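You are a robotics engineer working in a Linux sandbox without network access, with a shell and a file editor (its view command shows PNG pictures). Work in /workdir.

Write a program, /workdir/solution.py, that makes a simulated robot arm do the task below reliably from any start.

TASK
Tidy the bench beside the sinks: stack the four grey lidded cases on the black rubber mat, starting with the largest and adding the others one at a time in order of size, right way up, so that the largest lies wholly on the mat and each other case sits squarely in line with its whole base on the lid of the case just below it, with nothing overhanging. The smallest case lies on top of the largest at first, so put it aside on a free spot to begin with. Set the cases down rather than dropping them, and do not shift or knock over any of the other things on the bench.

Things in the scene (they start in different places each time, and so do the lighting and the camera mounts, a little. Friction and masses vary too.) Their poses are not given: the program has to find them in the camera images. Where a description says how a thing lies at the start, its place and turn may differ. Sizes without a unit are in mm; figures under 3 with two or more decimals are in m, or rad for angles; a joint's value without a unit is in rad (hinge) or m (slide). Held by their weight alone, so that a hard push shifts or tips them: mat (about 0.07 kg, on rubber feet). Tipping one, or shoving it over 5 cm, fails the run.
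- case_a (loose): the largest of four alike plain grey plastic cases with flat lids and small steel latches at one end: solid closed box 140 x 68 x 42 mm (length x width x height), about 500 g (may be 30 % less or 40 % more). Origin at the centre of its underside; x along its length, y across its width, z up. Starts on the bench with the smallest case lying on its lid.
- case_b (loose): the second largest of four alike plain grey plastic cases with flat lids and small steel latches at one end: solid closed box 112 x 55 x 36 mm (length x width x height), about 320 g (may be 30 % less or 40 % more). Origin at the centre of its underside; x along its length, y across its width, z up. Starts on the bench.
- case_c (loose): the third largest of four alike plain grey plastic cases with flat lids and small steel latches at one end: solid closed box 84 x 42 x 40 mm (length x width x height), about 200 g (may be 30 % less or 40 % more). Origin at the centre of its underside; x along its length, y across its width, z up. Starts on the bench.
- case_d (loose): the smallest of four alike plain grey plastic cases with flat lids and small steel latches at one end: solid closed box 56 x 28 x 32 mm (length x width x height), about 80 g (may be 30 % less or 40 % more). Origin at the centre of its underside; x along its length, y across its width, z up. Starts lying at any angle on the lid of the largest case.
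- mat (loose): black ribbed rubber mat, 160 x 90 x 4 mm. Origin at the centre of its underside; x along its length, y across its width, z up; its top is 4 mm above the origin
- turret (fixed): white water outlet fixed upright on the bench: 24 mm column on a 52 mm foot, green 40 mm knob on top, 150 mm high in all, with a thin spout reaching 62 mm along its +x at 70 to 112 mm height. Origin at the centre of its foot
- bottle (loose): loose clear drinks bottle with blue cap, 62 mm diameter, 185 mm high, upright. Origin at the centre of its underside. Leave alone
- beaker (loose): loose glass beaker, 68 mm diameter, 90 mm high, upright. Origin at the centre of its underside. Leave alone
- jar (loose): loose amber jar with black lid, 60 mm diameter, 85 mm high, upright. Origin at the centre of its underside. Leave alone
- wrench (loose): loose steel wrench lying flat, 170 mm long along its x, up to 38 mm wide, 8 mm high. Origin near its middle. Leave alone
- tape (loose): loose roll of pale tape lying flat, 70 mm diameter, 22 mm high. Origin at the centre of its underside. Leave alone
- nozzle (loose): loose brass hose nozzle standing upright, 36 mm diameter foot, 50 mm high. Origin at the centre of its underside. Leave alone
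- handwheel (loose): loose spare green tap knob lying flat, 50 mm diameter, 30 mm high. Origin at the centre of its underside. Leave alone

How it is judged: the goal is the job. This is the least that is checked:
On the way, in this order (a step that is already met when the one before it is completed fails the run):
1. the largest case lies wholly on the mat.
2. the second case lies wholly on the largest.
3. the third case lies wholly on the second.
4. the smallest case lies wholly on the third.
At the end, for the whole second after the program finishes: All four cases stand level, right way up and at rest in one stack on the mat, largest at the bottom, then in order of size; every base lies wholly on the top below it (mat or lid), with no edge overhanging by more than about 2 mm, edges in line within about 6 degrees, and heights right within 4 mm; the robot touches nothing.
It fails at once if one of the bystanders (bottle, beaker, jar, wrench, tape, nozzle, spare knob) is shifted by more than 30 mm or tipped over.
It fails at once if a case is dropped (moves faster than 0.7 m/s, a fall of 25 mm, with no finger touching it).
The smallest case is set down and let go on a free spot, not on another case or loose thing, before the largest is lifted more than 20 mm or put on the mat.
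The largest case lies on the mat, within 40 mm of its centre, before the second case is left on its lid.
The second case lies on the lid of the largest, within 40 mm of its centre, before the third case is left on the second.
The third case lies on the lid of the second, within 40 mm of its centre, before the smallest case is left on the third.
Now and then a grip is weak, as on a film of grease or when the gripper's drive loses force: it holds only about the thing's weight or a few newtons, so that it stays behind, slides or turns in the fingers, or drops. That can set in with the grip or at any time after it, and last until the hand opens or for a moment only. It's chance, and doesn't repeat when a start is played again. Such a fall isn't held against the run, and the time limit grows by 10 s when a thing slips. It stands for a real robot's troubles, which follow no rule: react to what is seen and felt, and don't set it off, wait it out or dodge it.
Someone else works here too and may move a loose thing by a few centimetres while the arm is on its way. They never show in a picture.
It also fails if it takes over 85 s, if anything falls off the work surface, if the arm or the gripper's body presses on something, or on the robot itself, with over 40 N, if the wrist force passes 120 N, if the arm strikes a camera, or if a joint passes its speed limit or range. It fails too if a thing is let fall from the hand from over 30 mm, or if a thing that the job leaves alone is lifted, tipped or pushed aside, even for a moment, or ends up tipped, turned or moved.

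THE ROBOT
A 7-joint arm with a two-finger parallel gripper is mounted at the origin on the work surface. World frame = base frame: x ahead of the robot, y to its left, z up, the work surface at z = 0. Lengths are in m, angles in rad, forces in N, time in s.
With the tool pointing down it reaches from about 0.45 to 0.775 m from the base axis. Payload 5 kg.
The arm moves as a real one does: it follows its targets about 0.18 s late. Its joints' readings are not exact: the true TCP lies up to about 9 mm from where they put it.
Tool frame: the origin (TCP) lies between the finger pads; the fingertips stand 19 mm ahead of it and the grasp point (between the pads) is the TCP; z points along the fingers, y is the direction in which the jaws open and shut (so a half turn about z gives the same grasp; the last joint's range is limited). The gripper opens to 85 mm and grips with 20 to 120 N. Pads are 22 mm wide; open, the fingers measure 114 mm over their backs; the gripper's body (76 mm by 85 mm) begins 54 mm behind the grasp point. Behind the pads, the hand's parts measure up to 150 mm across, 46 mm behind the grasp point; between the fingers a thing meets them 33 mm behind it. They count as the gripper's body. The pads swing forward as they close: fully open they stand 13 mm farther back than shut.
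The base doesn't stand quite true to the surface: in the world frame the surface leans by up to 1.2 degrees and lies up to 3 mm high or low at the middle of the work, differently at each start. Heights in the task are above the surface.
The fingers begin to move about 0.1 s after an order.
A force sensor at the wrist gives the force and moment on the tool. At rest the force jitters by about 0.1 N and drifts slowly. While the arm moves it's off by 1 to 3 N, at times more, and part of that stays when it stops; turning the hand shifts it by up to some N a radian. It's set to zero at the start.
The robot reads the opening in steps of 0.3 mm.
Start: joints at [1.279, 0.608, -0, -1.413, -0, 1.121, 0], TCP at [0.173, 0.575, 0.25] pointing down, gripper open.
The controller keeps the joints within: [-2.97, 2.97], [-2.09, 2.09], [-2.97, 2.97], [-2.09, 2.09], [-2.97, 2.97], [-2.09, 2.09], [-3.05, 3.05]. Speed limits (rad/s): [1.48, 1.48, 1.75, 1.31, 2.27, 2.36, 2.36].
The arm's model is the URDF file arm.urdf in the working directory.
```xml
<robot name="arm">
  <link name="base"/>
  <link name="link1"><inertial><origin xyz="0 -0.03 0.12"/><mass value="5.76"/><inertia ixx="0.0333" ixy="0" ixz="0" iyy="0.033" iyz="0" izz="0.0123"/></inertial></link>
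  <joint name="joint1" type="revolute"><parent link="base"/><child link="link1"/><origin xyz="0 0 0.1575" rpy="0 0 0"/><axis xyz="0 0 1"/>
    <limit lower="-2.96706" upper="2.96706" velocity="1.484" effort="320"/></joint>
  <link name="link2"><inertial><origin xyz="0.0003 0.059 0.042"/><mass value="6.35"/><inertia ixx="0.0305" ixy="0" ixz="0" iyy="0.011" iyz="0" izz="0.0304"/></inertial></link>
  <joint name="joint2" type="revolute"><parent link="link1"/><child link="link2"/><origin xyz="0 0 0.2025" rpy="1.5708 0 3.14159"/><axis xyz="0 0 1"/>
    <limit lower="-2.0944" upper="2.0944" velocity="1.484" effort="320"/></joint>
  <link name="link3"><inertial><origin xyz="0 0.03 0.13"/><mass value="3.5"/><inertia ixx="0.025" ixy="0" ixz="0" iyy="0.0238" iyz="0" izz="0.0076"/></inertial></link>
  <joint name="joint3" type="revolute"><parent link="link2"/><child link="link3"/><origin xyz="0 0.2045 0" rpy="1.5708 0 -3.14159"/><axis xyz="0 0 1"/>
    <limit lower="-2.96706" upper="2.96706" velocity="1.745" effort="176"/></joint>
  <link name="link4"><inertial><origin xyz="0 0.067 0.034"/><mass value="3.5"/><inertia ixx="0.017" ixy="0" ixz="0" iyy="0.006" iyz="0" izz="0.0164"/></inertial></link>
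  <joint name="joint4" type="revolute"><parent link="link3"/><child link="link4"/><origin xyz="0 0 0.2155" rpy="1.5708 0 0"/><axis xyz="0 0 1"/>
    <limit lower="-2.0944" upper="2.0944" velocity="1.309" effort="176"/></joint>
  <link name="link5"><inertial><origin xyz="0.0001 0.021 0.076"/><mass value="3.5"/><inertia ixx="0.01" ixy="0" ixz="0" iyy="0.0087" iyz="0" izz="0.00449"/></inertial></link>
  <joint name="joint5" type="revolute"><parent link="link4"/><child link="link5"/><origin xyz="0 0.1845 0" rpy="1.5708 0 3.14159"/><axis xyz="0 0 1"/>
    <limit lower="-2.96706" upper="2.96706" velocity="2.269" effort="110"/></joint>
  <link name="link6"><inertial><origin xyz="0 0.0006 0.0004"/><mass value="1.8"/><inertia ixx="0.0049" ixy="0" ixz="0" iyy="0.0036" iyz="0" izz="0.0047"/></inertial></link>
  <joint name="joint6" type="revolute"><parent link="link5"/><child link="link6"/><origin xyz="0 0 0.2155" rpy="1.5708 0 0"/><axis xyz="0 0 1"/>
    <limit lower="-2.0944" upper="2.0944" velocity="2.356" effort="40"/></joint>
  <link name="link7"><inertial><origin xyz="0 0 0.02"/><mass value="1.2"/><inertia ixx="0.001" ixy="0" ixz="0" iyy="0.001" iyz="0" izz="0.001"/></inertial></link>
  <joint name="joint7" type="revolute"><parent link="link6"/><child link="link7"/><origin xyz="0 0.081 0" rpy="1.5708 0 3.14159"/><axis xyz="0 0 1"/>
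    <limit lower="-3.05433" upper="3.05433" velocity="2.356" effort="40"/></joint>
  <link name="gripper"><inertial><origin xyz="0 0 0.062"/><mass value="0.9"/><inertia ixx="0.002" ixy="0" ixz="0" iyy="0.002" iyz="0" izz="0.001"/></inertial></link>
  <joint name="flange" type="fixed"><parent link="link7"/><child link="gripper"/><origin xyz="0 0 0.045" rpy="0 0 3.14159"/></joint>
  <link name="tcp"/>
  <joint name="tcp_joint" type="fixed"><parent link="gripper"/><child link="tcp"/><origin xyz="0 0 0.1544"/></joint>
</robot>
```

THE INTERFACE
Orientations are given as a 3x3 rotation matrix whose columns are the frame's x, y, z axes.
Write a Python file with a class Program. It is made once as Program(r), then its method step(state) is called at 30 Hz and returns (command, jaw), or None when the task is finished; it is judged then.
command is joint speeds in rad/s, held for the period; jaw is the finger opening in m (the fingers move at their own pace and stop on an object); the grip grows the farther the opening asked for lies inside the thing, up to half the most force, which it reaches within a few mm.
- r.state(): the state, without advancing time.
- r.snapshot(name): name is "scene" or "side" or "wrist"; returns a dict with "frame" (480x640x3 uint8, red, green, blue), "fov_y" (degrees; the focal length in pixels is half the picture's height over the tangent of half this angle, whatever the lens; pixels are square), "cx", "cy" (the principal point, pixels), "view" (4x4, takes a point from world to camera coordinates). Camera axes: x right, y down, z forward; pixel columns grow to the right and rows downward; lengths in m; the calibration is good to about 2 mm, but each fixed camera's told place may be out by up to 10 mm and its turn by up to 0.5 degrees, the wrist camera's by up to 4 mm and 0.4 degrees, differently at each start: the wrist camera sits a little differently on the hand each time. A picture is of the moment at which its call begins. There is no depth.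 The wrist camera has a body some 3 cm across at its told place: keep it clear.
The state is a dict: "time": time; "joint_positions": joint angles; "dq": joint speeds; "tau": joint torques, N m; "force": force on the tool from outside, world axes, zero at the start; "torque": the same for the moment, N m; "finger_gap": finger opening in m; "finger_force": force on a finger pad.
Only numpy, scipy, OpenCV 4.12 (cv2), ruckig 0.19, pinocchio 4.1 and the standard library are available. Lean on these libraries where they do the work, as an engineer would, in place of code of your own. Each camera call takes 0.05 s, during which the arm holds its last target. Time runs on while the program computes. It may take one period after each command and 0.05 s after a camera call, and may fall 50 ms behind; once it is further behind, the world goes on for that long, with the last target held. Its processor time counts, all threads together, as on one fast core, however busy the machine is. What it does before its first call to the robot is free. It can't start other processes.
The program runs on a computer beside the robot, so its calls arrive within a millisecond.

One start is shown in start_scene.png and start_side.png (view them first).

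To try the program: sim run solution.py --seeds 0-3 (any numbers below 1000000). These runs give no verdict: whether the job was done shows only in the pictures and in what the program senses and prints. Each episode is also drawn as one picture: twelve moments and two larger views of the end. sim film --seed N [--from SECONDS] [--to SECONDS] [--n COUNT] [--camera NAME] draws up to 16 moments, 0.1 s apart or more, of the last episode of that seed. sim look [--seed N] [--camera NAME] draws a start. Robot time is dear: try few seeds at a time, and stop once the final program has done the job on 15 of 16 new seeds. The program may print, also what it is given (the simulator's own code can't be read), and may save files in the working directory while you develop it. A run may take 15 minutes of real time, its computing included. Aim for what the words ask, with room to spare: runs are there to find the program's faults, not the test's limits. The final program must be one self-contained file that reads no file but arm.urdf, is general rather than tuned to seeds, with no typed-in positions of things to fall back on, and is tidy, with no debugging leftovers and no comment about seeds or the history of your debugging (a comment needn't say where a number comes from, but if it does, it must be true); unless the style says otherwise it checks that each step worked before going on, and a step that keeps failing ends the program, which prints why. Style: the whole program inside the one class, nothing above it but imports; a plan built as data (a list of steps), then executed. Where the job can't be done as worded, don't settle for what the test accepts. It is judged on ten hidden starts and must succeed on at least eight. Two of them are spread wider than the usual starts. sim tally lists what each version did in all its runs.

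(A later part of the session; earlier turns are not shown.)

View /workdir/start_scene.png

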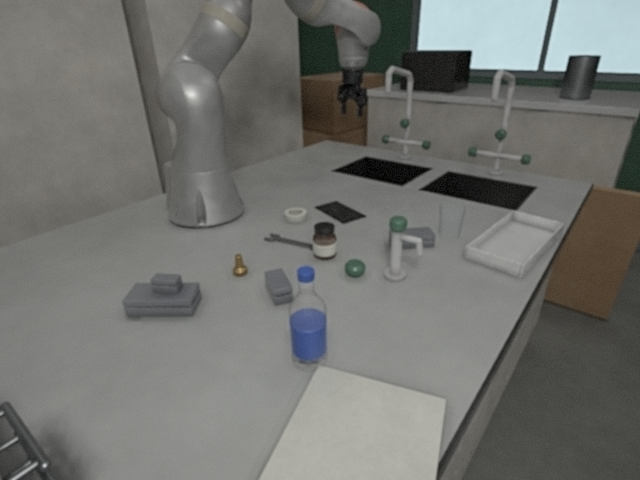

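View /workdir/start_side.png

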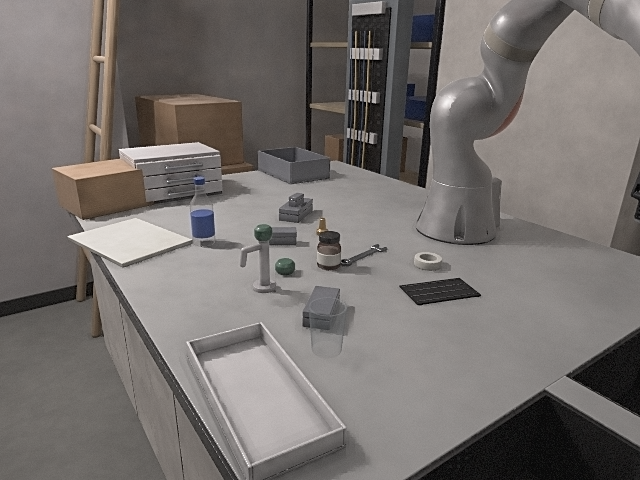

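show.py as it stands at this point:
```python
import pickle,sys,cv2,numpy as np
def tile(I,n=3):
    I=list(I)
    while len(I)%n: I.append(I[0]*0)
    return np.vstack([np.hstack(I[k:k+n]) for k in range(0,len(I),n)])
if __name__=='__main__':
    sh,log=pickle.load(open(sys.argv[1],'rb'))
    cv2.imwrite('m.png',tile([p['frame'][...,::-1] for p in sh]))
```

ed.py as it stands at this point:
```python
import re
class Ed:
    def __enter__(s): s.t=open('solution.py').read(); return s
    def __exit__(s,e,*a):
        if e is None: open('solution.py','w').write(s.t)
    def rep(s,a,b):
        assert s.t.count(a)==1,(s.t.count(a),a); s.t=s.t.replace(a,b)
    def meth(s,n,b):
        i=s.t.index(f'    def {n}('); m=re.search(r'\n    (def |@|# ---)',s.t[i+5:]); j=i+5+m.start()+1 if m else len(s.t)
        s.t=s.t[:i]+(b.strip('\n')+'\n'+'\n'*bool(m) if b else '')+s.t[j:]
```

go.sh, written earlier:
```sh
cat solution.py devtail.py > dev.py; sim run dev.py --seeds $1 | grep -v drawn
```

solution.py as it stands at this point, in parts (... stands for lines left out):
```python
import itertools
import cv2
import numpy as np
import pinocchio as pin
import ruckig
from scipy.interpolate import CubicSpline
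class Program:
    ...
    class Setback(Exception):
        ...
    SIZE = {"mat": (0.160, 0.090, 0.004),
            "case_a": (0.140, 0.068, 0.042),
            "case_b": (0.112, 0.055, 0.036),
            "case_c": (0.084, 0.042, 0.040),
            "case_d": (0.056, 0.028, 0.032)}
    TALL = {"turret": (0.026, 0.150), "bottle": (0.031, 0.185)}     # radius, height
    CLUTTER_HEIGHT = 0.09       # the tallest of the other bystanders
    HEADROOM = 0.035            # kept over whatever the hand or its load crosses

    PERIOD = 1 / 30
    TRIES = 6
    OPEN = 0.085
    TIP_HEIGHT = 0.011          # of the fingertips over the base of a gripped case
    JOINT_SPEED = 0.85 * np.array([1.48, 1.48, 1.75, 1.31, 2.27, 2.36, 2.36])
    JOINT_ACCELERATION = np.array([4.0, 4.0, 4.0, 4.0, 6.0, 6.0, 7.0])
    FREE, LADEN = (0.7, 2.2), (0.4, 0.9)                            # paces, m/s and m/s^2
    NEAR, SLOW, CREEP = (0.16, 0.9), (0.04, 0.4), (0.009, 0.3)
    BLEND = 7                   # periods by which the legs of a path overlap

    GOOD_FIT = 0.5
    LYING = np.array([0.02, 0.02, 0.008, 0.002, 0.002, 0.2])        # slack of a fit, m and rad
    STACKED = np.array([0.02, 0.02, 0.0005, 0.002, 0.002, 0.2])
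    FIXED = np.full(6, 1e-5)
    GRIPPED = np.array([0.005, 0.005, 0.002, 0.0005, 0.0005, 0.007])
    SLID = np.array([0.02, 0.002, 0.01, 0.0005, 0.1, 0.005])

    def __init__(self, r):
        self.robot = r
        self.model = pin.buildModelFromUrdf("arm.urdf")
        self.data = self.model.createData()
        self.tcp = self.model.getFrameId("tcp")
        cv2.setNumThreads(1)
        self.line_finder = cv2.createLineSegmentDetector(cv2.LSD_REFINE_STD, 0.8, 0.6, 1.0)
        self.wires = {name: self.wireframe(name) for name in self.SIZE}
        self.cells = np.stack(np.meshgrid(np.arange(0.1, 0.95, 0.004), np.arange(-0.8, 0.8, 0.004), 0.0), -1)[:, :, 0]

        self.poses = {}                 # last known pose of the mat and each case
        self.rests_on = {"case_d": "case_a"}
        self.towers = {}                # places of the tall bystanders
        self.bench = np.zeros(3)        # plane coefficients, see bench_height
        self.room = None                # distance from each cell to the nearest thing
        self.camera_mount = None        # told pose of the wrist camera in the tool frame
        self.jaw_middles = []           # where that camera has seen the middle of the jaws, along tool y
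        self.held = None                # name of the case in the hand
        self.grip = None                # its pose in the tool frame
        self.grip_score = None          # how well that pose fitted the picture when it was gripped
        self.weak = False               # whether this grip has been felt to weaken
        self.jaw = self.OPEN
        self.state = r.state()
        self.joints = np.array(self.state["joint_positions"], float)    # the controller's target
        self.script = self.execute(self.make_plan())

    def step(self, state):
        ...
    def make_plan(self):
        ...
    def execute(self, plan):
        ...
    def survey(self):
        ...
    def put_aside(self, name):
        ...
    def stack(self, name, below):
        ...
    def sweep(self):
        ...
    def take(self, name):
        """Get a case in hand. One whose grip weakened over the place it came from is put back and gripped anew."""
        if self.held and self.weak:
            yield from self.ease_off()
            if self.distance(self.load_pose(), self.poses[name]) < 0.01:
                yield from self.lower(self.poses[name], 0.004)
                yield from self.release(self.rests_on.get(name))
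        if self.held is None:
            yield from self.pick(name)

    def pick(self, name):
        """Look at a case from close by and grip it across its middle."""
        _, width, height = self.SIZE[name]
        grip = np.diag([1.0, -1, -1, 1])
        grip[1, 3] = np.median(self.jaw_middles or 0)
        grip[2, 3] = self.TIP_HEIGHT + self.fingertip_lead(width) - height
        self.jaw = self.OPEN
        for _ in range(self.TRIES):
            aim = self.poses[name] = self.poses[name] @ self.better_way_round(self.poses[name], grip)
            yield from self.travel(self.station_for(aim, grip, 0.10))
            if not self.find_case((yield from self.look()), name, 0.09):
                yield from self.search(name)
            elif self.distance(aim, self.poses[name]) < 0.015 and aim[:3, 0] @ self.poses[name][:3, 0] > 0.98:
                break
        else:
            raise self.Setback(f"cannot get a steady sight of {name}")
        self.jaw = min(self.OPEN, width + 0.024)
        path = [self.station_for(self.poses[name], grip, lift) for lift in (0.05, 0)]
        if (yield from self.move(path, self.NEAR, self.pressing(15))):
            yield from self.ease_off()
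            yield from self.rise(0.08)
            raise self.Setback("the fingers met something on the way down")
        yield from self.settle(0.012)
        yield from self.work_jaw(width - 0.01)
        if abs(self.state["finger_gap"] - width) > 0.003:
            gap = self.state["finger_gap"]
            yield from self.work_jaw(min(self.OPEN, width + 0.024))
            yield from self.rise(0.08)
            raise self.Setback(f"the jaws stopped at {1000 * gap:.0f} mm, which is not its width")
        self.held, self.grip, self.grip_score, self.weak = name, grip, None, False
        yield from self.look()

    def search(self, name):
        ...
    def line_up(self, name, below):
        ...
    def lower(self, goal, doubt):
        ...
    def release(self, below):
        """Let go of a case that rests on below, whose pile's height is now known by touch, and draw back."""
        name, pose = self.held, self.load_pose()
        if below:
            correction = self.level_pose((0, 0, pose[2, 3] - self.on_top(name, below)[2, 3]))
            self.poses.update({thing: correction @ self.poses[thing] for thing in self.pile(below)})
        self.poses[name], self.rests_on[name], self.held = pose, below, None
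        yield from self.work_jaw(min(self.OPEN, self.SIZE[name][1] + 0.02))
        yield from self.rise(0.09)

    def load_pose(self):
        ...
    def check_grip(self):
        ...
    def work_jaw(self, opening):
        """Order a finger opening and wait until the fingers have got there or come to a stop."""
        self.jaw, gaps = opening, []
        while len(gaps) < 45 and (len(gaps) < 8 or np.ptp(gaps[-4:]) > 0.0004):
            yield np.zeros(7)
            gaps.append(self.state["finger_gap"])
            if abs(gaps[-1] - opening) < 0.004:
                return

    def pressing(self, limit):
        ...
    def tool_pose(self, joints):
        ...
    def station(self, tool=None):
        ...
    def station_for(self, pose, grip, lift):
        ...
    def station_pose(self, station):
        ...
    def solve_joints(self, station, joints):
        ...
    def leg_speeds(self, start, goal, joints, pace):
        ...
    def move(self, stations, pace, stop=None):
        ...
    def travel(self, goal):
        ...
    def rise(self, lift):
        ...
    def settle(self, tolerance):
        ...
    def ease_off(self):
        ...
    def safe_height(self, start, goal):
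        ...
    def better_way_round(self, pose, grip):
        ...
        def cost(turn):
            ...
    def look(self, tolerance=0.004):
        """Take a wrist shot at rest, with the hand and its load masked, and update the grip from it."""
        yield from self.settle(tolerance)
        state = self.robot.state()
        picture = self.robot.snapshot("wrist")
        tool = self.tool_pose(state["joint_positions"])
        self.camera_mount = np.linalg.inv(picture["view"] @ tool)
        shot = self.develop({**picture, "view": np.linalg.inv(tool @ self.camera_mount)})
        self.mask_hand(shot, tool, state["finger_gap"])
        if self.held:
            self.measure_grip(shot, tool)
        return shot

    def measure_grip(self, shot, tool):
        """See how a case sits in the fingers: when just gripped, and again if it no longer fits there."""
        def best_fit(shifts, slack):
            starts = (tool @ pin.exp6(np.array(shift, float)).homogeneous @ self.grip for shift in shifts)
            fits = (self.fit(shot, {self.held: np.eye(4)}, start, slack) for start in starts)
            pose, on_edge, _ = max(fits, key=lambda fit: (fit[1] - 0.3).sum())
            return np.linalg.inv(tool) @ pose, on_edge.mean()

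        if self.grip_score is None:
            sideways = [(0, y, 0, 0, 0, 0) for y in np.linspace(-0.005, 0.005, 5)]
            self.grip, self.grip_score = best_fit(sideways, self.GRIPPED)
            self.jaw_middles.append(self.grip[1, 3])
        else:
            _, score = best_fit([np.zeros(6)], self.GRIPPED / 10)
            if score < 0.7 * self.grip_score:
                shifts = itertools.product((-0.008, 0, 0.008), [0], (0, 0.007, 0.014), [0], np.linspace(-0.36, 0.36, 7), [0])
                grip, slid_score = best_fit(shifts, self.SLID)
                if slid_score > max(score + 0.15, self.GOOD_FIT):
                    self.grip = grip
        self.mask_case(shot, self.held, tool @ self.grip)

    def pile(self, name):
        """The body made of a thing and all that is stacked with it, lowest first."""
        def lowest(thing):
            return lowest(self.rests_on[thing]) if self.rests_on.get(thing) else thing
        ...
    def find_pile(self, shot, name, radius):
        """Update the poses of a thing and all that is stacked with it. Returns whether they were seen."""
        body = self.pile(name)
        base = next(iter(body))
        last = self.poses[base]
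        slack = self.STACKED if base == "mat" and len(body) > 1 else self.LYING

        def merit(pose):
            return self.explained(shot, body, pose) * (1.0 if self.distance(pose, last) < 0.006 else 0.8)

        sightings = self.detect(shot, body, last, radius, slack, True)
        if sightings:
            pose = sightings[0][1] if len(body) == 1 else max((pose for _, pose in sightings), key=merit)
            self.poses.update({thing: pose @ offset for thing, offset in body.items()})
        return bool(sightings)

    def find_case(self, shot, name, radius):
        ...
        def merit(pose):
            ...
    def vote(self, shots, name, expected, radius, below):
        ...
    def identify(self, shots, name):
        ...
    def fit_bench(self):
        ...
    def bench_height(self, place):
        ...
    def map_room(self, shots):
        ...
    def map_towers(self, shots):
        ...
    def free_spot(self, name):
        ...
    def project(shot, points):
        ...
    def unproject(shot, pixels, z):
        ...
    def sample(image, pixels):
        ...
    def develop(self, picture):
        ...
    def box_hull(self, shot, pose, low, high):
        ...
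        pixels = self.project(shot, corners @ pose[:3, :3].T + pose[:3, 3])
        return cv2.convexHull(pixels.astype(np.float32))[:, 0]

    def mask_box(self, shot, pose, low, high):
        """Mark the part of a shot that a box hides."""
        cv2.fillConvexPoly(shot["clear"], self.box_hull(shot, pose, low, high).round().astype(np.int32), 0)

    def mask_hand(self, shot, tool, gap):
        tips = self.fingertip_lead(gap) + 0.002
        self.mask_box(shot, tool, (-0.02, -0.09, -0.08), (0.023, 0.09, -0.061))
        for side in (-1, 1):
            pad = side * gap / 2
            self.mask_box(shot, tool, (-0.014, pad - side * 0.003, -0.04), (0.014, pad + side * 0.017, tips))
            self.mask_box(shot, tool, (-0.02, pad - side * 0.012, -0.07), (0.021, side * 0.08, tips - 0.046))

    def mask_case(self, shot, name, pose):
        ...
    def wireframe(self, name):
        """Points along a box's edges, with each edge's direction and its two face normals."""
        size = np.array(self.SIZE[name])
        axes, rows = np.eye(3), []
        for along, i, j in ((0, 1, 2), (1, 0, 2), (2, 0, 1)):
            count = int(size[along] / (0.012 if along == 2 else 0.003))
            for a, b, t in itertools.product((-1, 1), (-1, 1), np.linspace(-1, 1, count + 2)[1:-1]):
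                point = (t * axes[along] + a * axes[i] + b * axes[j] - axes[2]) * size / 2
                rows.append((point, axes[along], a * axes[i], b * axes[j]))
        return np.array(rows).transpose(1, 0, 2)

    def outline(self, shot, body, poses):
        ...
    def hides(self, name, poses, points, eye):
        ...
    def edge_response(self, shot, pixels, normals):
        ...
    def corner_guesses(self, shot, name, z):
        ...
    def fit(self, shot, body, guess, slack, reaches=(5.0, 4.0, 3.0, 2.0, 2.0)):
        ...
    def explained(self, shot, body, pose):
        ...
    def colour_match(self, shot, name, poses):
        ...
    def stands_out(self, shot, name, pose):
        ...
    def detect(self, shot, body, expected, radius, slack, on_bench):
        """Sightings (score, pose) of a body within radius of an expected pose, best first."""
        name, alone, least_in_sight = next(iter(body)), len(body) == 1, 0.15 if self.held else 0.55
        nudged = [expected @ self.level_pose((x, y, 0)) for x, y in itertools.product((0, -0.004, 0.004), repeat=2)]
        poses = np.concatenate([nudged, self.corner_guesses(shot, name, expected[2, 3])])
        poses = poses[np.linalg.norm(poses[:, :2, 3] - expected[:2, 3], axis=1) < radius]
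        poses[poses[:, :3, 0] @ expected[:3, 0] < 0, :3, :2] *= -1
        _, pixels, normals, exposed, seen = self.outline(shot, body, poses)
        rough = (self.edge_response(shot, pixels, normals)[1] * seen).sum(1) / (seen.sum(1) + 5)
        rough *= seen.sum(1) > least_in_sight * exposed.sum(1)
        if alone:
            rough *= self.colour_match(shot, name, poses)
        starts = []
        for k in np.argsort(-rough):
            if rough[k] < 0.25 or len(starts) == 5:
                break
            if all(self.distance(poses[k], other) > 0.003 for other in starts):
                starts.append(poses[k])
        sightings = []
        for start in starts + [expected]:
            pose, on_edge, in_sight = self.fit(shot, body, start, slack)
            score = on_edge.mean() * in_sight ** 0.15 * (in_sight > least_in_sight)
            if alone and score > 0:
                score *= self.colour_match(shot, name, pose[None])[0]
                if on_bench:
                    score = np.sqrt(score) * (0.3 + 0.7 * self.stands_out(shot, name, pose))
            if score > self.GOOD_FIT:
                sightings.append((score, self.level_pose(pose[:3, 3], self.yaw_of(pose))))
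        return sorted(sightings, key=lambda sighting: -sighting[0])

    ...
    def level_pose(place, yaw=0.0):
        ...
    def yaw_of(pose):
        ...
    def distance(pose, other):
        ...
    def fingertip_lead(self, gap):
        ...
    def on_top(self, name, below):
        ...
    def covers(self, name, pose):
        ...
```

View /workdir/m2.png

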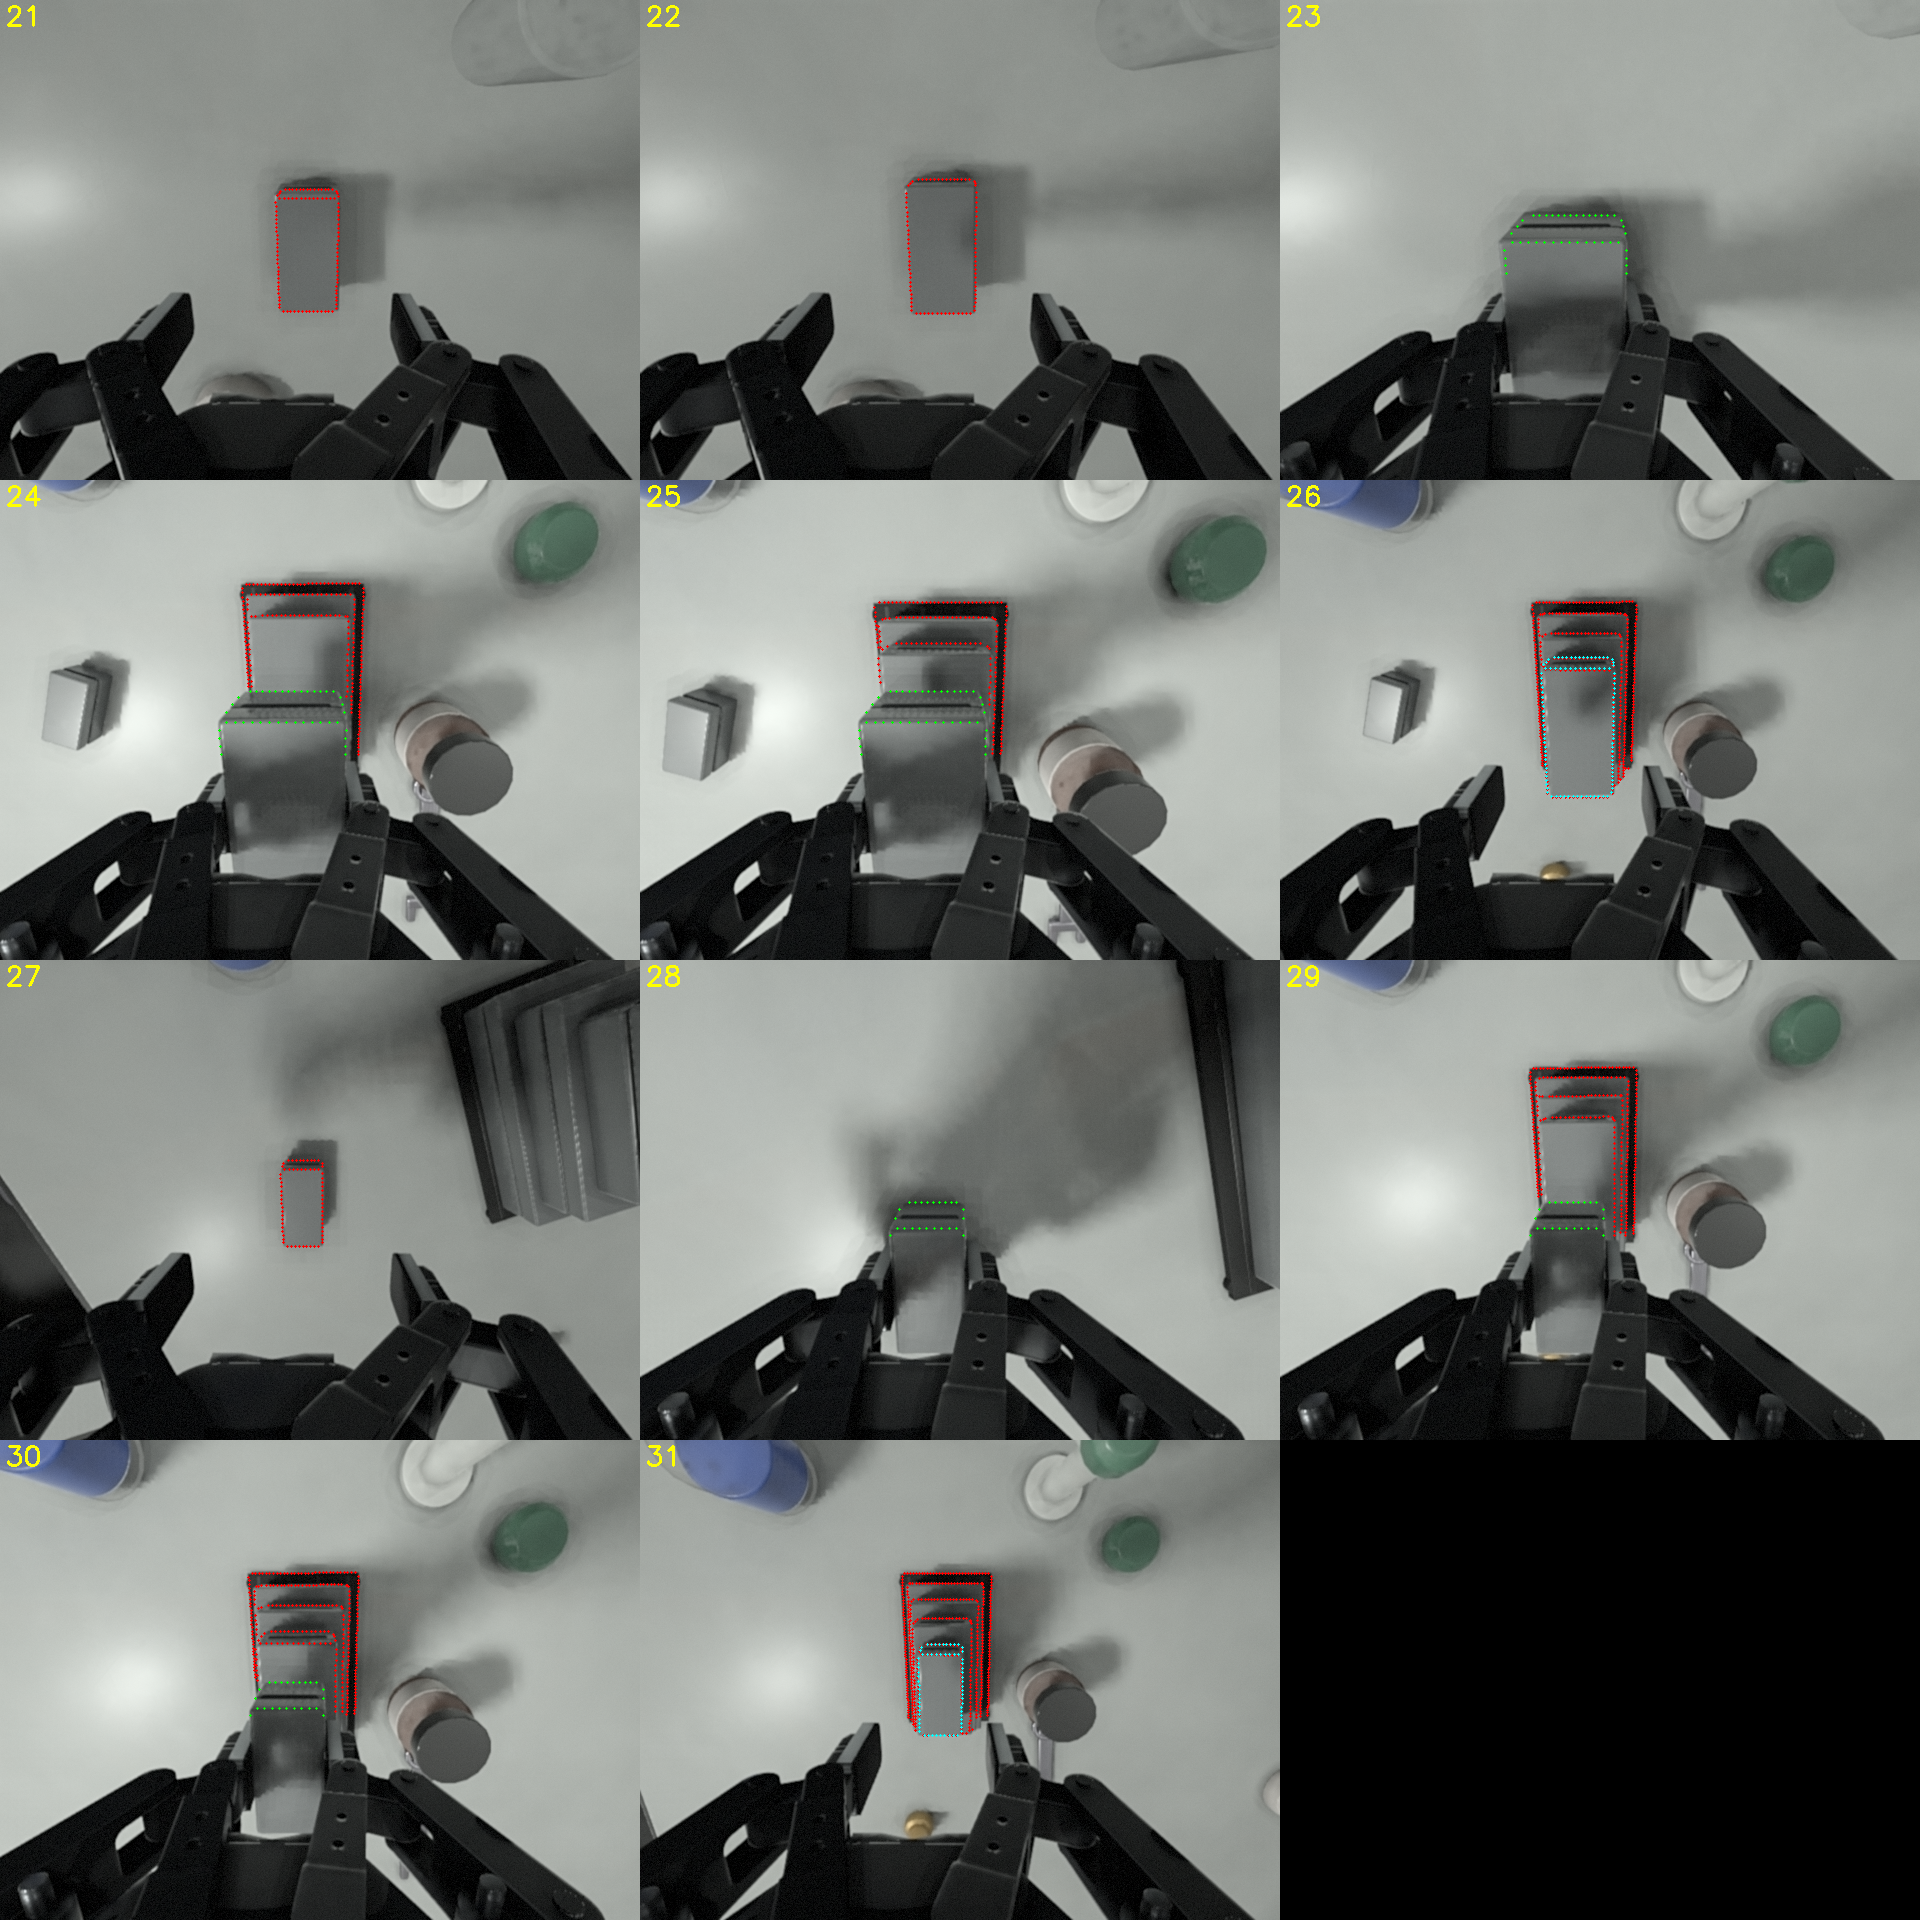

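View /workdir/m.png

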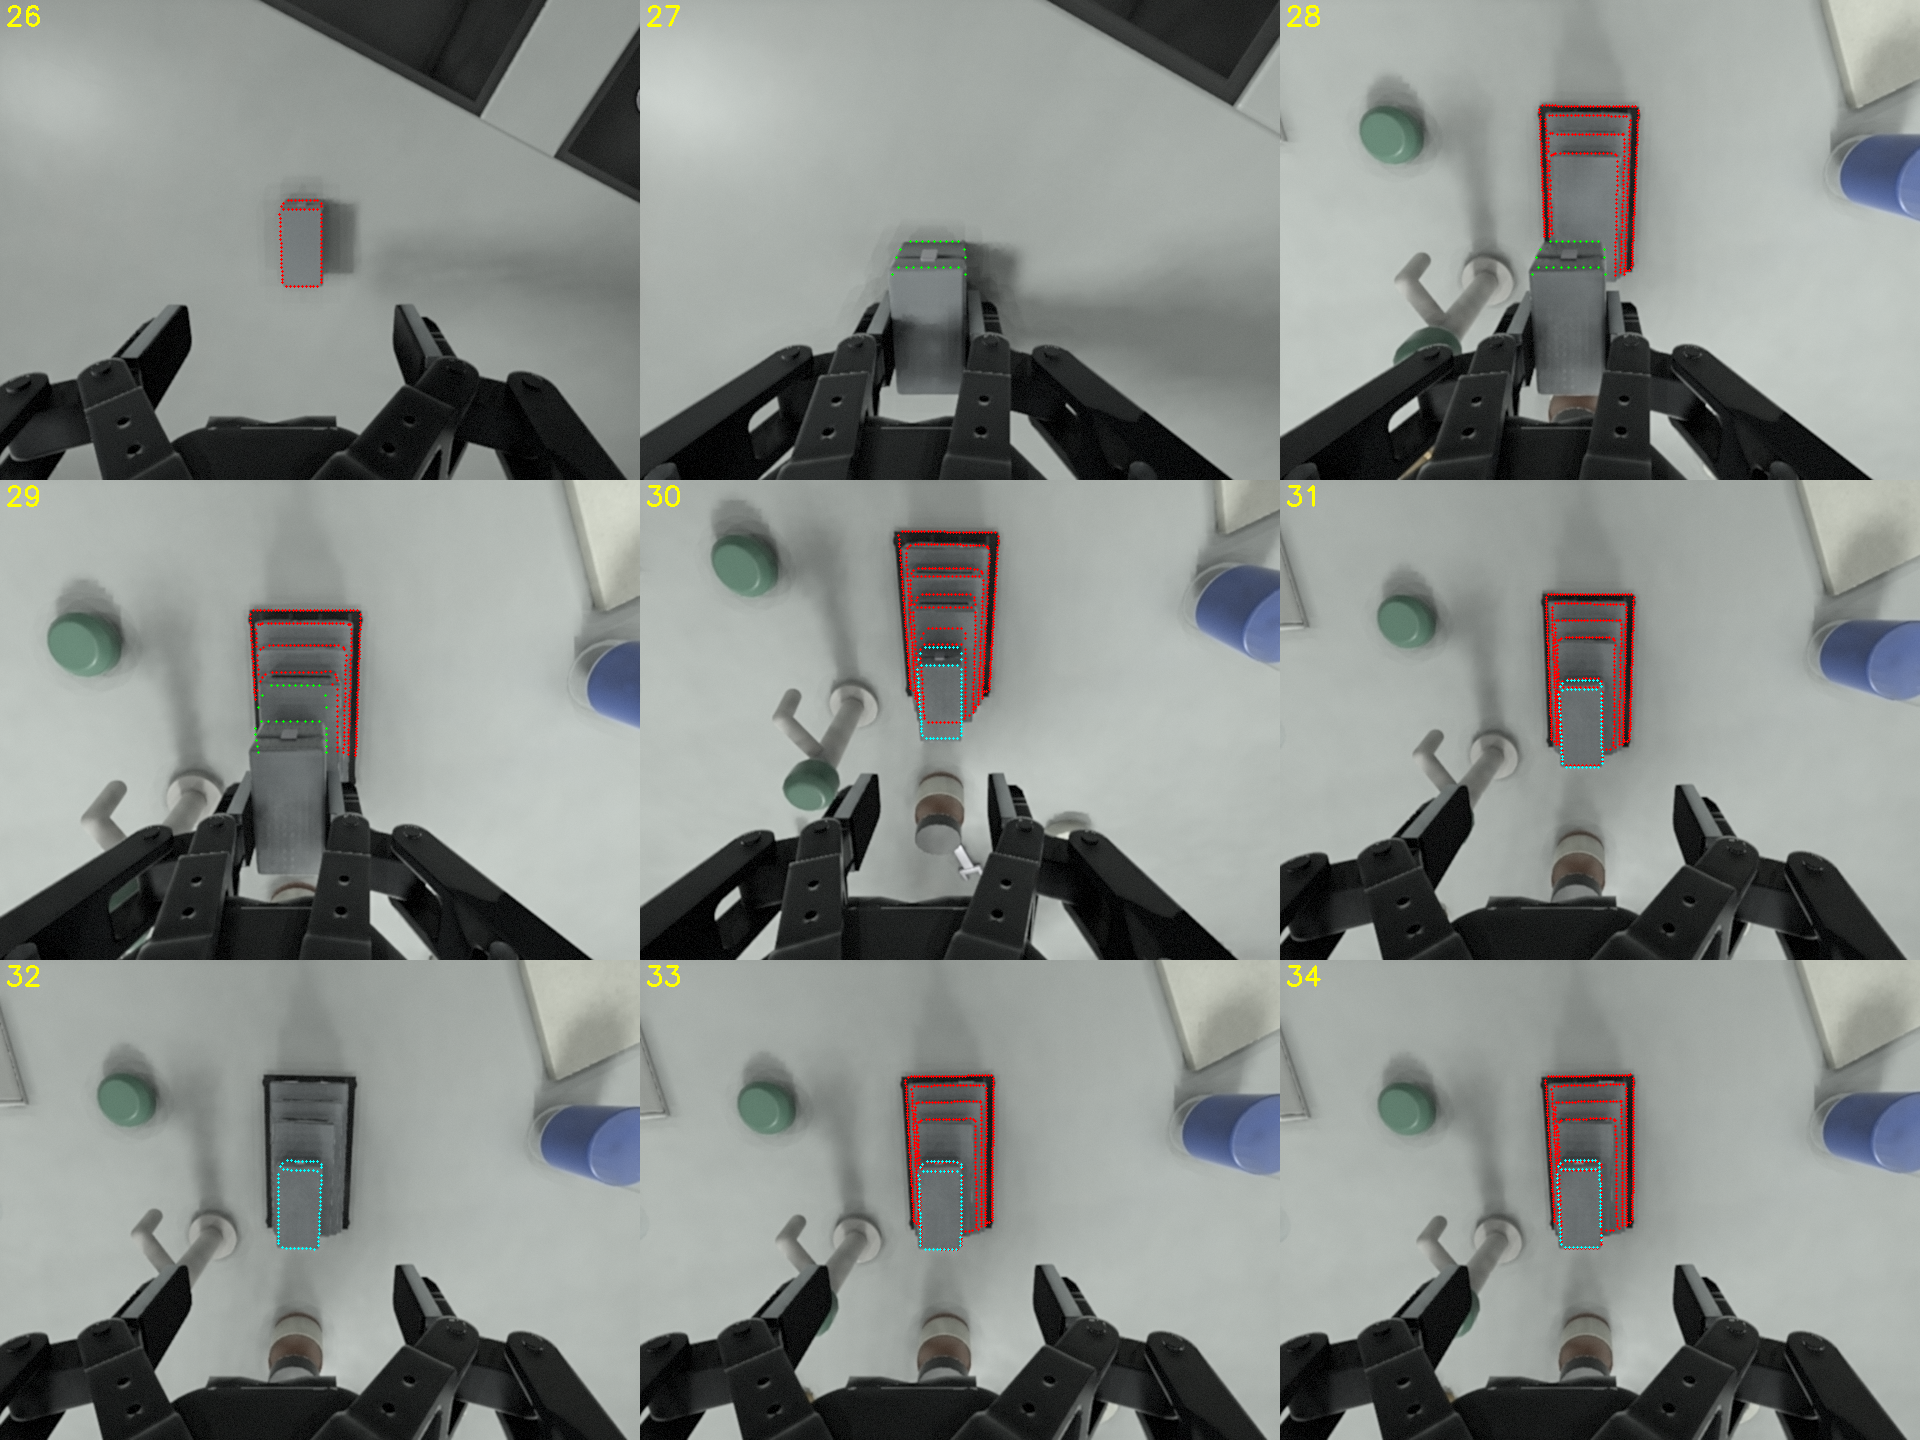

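```bash
cd /workdir; cat > t5.py <<'E'
import pickle,numpy as np,cv2,itertools,sys,pinocchio as pin
from solution import Program
from show import tile
np.set_printoptions(precision=1,suppress=True,linewidth=200); Z=[]
for f in sys.argv[1:]:
    pics,ev,log=pickle.load(open(f'data/run_{f}.pkl','rb'))
    class R: state=lambda:pics[0]['st']
    s=Program(R)
    def shot(k,light=False):
        S=s.develop(pics[k]); T=s.tool_pose(pics[k]['st']['joint_positions'])
        if light: s.mask_box(S,T,(-.02,-.09,-.08),(.022,.09,-.061))
        else: s.mask_hand(S,T,pics[k]['st']['finger_gap'])
        return S,T
    SV=[shot(k)[0] for k in range(2,7)]
    for n,P in pics[7]['poses'].items():
        A=0;b=0;zs=[]
        for S in SV:
            r=s.detect(S,{n:np.eye(4)},P,.012,s.LYING,n!='case_d')
            if r and r[0][0]>.6:
                d=r[0][1][:3,3]-S['eye']; d/=np.linalg.norm(d); M=np.eye(3)-np.outer(d,d); A=A+M; b=b+M@S['eye']; zs.append(r[0][1][2,3]-s.SIZE[n][2])
        print(n,'scale',np.array(zs)*1e3,'tri',round((np.linalg.solve(A,b)[2]-s.SIZE[n][2])*1e3,1) if len(zs)>1 else None)
    for k in range(8,len(pics)):
        n=pics[k]['held']
        if not n: continue
        S,T=shot(k,True); B={n:np.eye(4)}
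        if not pics[k-1]['held']:
            P,o,_=max((s.fit(S,B,T@pics[k]['grip']@s.level_pose((0,y,z)),s.GRIPPED*[1,1,3,1,1,1]) for y in(-.002,0,.002) for z in (-.004,0,.004)),key=lambda f:(f[1]-.3).sum()); G=np.linalg.inv(T)@P
            print(k,n,'close',round((pics[k]['poses'][n][2,3]-s.SIZE[n][2])*1e3,1),'gripped',round((P[2,3]-s.SIZE[n][2])*1e3,1),round(o.mean(),2),G[:3,3]*1e3)
            im=cv2.resize(pics[k]['frame'][140:420,160:410,::-1],None,fx=2,fy=2,interpolation=cv2.INTER_CUBIC); _,px,_,_,se=s.outline(S,B,P[None])
            for u in px[se]: cv2.circle(im,(int(round((u[0]-160)*2+.5)),int(round((u[1]-140)*2+.5))),1,(0,255,0),-1)
            Z.append(im)
        else:
            o=s.fit(S,B,T@G,s.GRIPPED/10)[1].mean()
            P,o2,_=max((s.fit(S,B,T@pin.exp6(np.array(x,float)).homogeneous@G,s.SLID) for x in itertools.product((-0.008, 0, 0.008), [0], (0, 0.007, 0.014), [0], np.linspace(-0.36, 0.36, 7), [0])),key=lambda f:(f[1]-.3).sum())
            print('     ',k,round(o,2),'slid',round(o2.mean(),2),pin.log6(np.linalg.inv(T@G)@P).vector*[1e3,1e3,1e3,57,57,57])
cv2.imwrite('m.png',tile(Z[:8],4))
E
python3 t5.py 22958 64632
```

View /workdir/m.png

```text
mat scale [1.7 4.5 5.8 4.2] tri -3.9
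case_a scale [5.9 2.4 4.5] tri -1.8
case_b scale [-5.8 -6.   1.5 -3.1] tri -8.8
case_c scale [-9.5 -8.5 -8.9 -6.8] tri -12.9
case_d scale [43.2 42.4 43.1] tri 41.5
8 case_d close 45.9 gripped 46.9 0.51 [-0.1  1.8 -4. ]
      9 0.53 slid 0.65 [-2.4  0.1 -3.1 -0.   9.7 -0. ]
12 case_a close 3.7 gripped 5.8 0.76 [ -0.9   1.5 -21.7]
      13 0.75 slid 0.75 [ 1.9 -0.   0.5 -0.   2.4  0.1]
      14 0.77 slid 0.76 [-0.2 -0.1  0.   0.  -0.2 -0. ]
17 case_b close -1.3 gripped -3.1 0.76 [-0.3  1.5 -9.2]
      18 0.65 slid 0.68 [-0.6  0.3 -1.4 -0.  -0.8 -0. ]
      19 0.57 slid 0.69 [-0.6 -0.4  0.6  0.  -1.2 -0. ]
23 case_c close -10.9 gripped -5.2 0.64 [  0.4   1.8 -18.5]
      24 0.56 slid 0.69 [ 0.   0.3 -1.5  0.  -2.  -0. ]
      25 0.56 slid 0.69 [-0.2  0.5 -2.4  0.  -2.2 -0. ]
28 case_d close 0.8 gripped 4.6 0.56 [-1.1  1.4 -6.8]
      29 0.48 slid 0.69 [ 1.9 -0.3  0.4  0.   0.9 -0. ]
      30 0.49 slid 0.64 [ 2.3 -0.3  0.7  0.   1.1 -0. ]
mat scale [3.7 5.7 7.7] tri 1.5
case_a scale [-1.7  3.   4.8] tri 6.7
case_b scale [ 0.3 -7.2  2.9] tri 3.4
case_c scale [-0.5 -7.2 -1.6  1.8] tri 3.6
case_d scale [42.2 41.1 45.2] tri 48.5
8 case_d close 44.8 gripped 44.6 0.69 [-2.2  0.8 -2.8]
      9 0.57 slid 0.78 [ 0.8  0.1 -1.6  0.  -0.1 -0. ]
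12 case_a close 5.5 gripped 6.3 0.85 [  0.3   1.3 -20.5]
      13 0.77 slid 0.83 [-0.1 -0.7  1.5  0.   0.1 -0.1]
      14 0.73 slid 0.8 [-0.1 -0.8  1.4 -0.   0.1 -0. ]
17 case_b close 2.5 gripped 4.6 0.75 [  1.4   1.2 -13.1]
      18 0.45 slid 0.71 [-1.5 -0.6 -2.7  0.  -0.5 -0. ]
      19 0.52 slid 0.77 [-0.3 -1.  -1.3 -0.   1.3 -0. ]
22 case_c close 0.4 gripped 4.3 0.77 [  0.1   1.4 -16.7]
      23 0.33 slid 0.72 [ 1.4 -0.6 -1.3  0.  -0.4 -0. ]
      24 0.4 slid 0.71 [ 1.1 -0.3 -2.4 -0.  -0.7 -0. ]
27 case_d close 3.8 gripped 3.9 0.75 [-0.5  0.6 -3.2]
      28 0.63 slid 0.7 [ 0.6 -1.1  4.  -0.  -2.5 -0. ]
      29 0.62 slid 0.7 [ 0.3 -0.9  3.4 -0.  -2.6  0. ]
```

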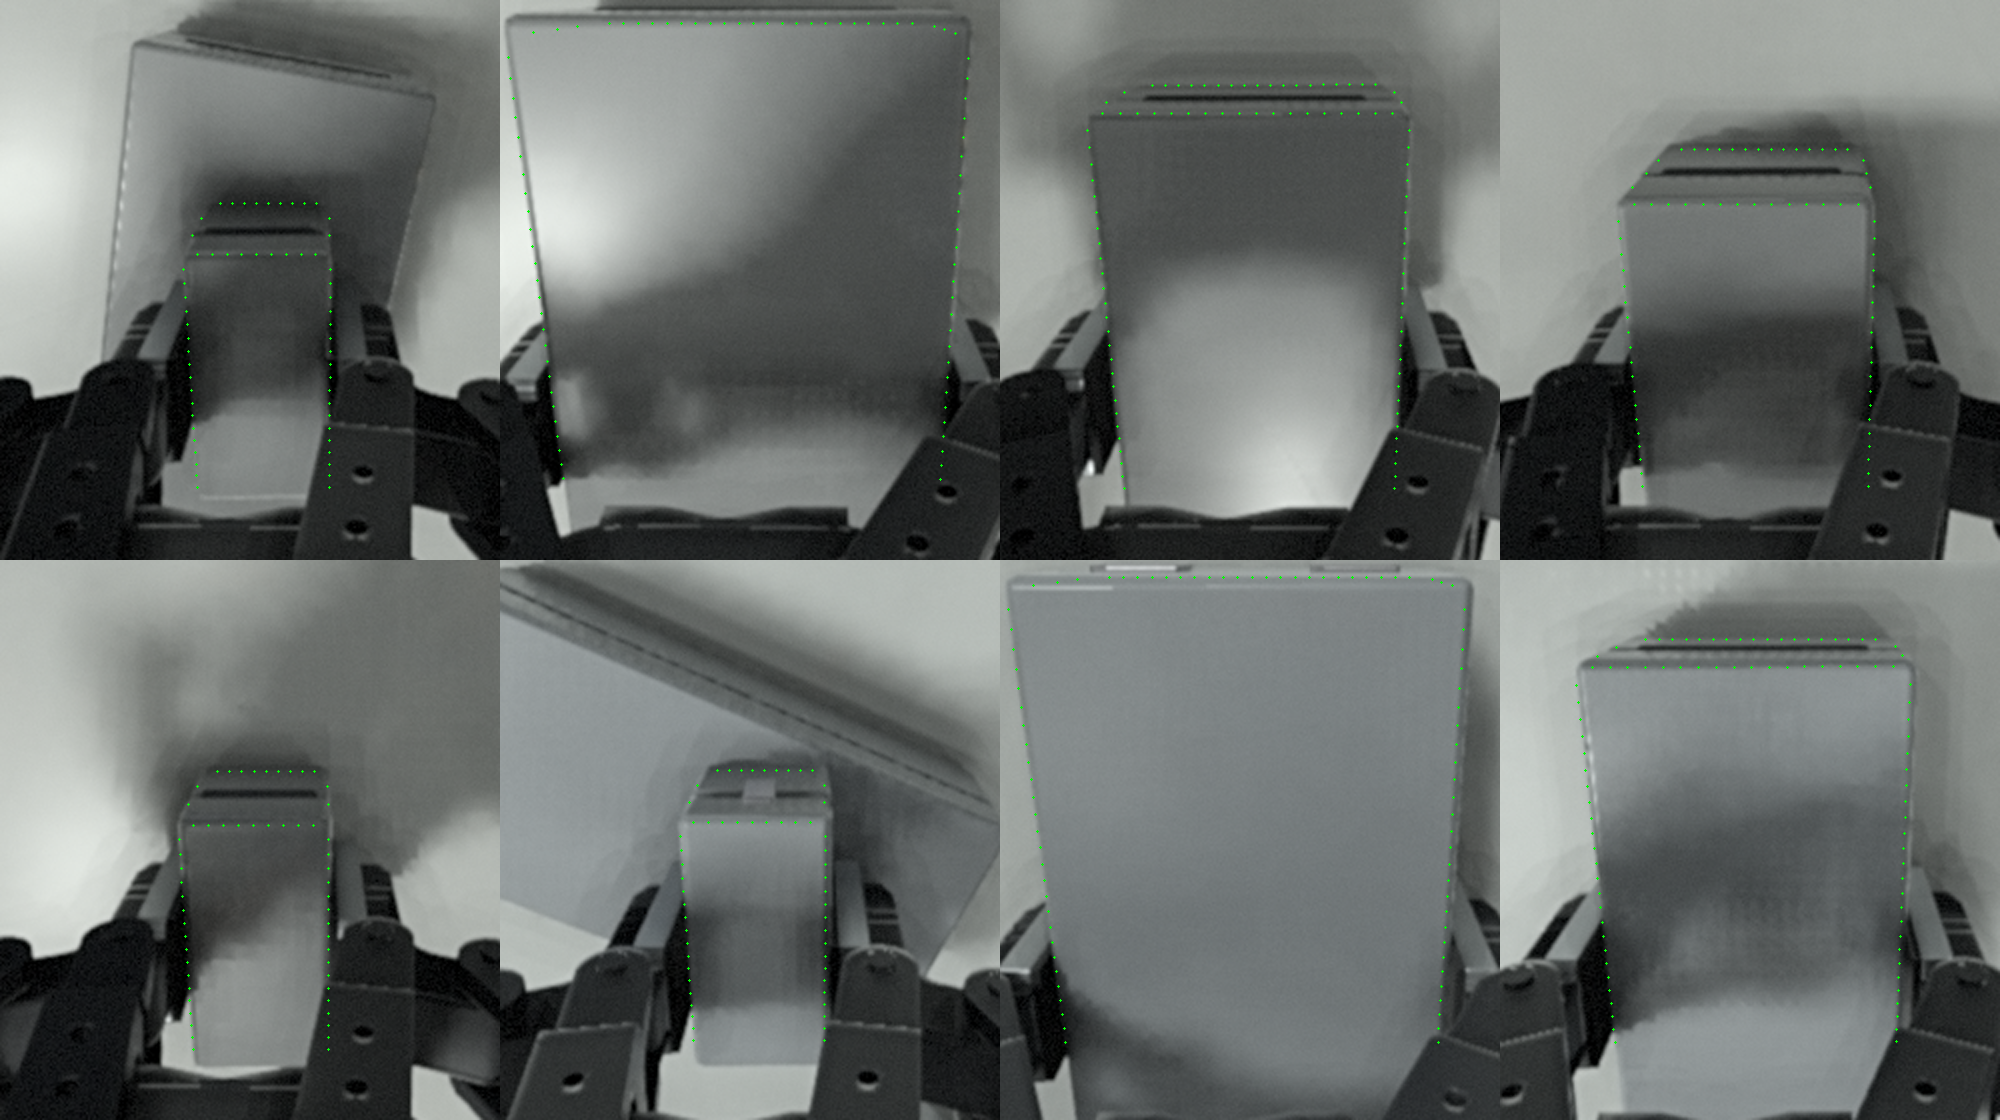

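```bash
cd /workdir; python3 - <<'E'
from ed import Ed
with Ed() as e:
    e.rep('TIP_HEIGHT = 0.011','TIP_HEIGHT = 0.013')
    e.rep('''        size = np.array(self.SIZE[name])
        axes''','''        swell = 0.0012 if name == "mat" else -0.0006    # the black mat looks larger, a bevelled case smaller
        size = np.array(self.SIZE[name]) + (swell, swell, 0)
        axes''')
    e.rep("    STACKED = np","    CLOSE = np.array([0.02, 0.02, 0.0015, 0.002, 0.002, 0.2])\n    STACKED = np")
    e.rep("len(body) > 1 else self.LYING","len(body) > 1 else self.CLOSE")
    e.rep('''        self.grip_score = None          # how well that pose fitted the picture when it was gripped
''','')
    e.rep('''        yield from self.work_jaw(width - 0.01)
        if abs(self.state["finger_gap"] - width) > 0.003:
            gap = self.state["finger_gap"]
            yield from self.work_jaw(min(self.OPEN, width + 0.024))
''','''        yield from self.close_on(width)
        gap = self.state["finger_gap"]
        if abs(gap - width) > 0.003:
            yield from self.work_jaw(min(self.OPEN, gap + 0.024))
''')
    e.rep('''        self.held, self.grip, self.grip_score, self.weak = name, grip, None, False
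        yield from self.look()
''','''        self.grip = np.linalg.inv(self.tool_pose(self.joints)) @ self.poses[name]
        self.held, self.weak = name, False

    def close_on(self, width):
        """Close the jaws gradually, giving way upwards if the advancing fingertips meet the surface."""
        grounded = self.pressing(12)
        for self.jaw in np.arange(self.jaw, width - 0.004, -0.0025):
            yield np.zeros(7)
            if grounded() and self.state["finger_gap"] > width + 0.003:
                self.jaw = self.state["finger_gap"] + 0.004
                yield from self.rise(0.008)
                yield from self.settle(0.004)
        yield from self.work_jaw(width - 0.01)
''')
    e.rep('for self.jaw in np.arange(self.jaw, width - 0.004, -0.0025):\n','for opening in np.arange(self.jaw, width - 0.004, -0.0025):\n            self.jaw = opening\n')
    e.rep('len(gaps) < 8','len(gaps) < 6')
    e.rep('yield from self.settle(0.012)\n        yield from self.close_on','yield from self.settle(0.015)\n        yield from self.close_on')
    e.rep('''        self.mask_hand(shot, tool, state["finger_gap"])
        if self.held:
            self.measure_grip(shot, tool)
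''','''        self.mask_box(shot, tool, (-0.02, -0.09, -0.08), (0.022, 0.09, -0.061))     # the palm
        if self.held:
            self.measure_grip(shot, tool)
            self.mask_case(shot, self.held, tool @ self.grip)
        self.mask_fingers(shot, tool, state["finger_gap"])
''')
    e.rep('def mask_hand','def mask_fingers')
    e.rep('''        self.mask_box(shot, tool, (-0.02, -0.09, -0.08), (0.023, 0.09, -0.061))
''','')
    e.meth('measure_grip','''
    def measure_grip(self, shot, tool):
        """See how the held case sits in the fingers: much as before, unless slid and turned fits clearly better."""
        def best_fit(slack, xs, ys, zs, pitches):
            shifts = (pin.exp6(np.array(shift, float)) for shift in itertools.product(xs, ys, zs, [0], pitches, [0]))
            fits = (self.fit(shot, {self.held: np.eye(4)}, tool @ shift.homogeneous @ self.grip, slack) for shift in shifts)
            pose, on_edge, _ = max(fits, key=lambda fit: (fit[1] - 0.3).sum())
            return np.linalg.inv(tool) @ pose, on_edge.mean()

        sideways = np.linspace(-0.001, 0.001, 3) if self.jaw_middles else np.linspace(-0.005, 0.005, 7)
        grip, score = best_fit(self.GRIPPED, [0], sideways, (-0.002, 0.002), [0])
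        if score < 0.6 or self.weak:
            slid, slid_score = best_fit(self.SLID, (-0.008, 0, 0.008), [grip[1, 3] - self.grip[1, 3]],
                                        (0, 0.007, 0.014), np.linspace(-0.36, 0.36, 7))
            if slid_score > max(score + 0.15, 0.6):
                grip, score = slid, slid_score
        if score > self.GOOD_FIT:
            self.grip = grip
            self.jaw_middles.append(grip[1, 3])
''')
    e.rep('''        if self.held and self.weak:
            yield from self.ease_off()
            if self.distance(self.load_pose(), self.poses[name]) < 0.01:
                yield from self.lower(self.poses[name], 0.004)
                yield from self.release(self.rests_on.get(name))
''','''        if self.held and self.weak and self.distance(self.load_pose(), self.poses[name]) < 0.01:
            yield from self.ease_off()
            yield from self.lower(self.poses[name], 0.004)
            yield from self.release(self.rests_on.get(name))
''')
    e.rep('''        if below:
            correction = self.level_pose((0, 0, pose[2, 3] - self.on_top(name, below)[2, 3]))
            self.poses.update({thing: correction @ self.poses[thing] for thing in self.pile(below)})
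''','''        if below:
            surprise = pose[2, 3] - self.on_top(name, below)[2, 3]
            correction = self.level_pose((0, 0, np.clip(surprise / 2, -0.002, 0.002)))
            self.poses.update({thing: correction @ self.poses[thing] for thing in self.pile(below)})
            pose[2, 3] = self.on_top(name, below)[2, 3]
''')
    e.rep("whose pile's height is now known by touch, and draw back","correct that pile's height by the touch, and draw back")
    e.rep('''            if score > self.GOOD_FIT:
                sightings''','''            if score > self.GOOD_FIT - 0.03 * (len(body) - 1):
                sightings''')
E
sh go.sh 6-9
```

```text
seed 6: ran (53.97 s, 2.6 s of it while the program computed)
  peaks (forces smoothed over 0.04 s; joint_speed as a share of its limit): {'wrist_N': 29.74, 'joint_speed': 0.85}
  printed:
      23.8 case_a [-0.  -0.  41.9] 0.1
      33.0 case_b [-0.2  0.3 35.9] -0.1
      41.8 case_c [ 0.3  0.7 40. ] 0.3
      52.4 case_d [ 2.6  0.5 32. ] 0.7
    All four cases are stacked on the mat.
    id 64632
seed 7: ran (55.69 s, 3.51 s of it while the program computed)
  peaks (forces smoothed over 0.04 s; joint_speed as a share of its limit): {'wrist_N': 26.5, 'joint_speed': 0.84}
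  printed:
    12.8 s, put_aside case_d: the grip has gone weak
      25.0 case_a [-0.3 -3.2 42.1] -0.4
      35.0 case_b [ 1.5  0.5 36.1] 0.2
      43.8 case_c [ 0.2 -0.7 40.1] -1.2
      54.1 case_d [ 8.7 -0.9 32. ] -0.6
    All four cases are stacked on the mat.
    id 42587
seed 8: ran (63.69 s, 3.31 s of it while the program computed)
  peaks (forces smoothed over 0.04 s; joint_speed as a share of its limit): {'wrist_N': 24.23, 'joint_speed': 0.84}; upsets: ['mat was moved 16 mm at 20.2 s']
  printed:
      24.3 case_a [ 1.2 -0.1 42.3] 0.1
    27.6 s, stack case_b case_a: the grip has gone weak
      39.0 case_b [ 1.6 -0.3 36. ] 0.1
      50.5 case_c [-0.4  0.5 40. ] -0.8
      62.2 case_d [ 0.4  0.2 32. ] -0.7
    All four cases are stacked on the mat.
    id 91957
seed 9: ran (64.72 s, 2.77 s of it while the program computed)
  peaks (forces smoothed over 0.04 s; joint_speed as a share of its limit): {'wrist_N': 20.33, 'joint_speed': 0.85}; upsets: ['mat was moved 22 mm at 24.7 s']
  printed:
      29.8 case_a [-0.4  3.  42.1] -179.9
      42.0 case_b [-1.1  0.1 35.9] 0.1
      52.1 case_c [ 0.2 -0.2 40. ] 179.4
      63.2 case_d [ 1.2 -0.  32. ] 0.2
    All four cases are stacked on the mat.
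    id 14486
4 run
```

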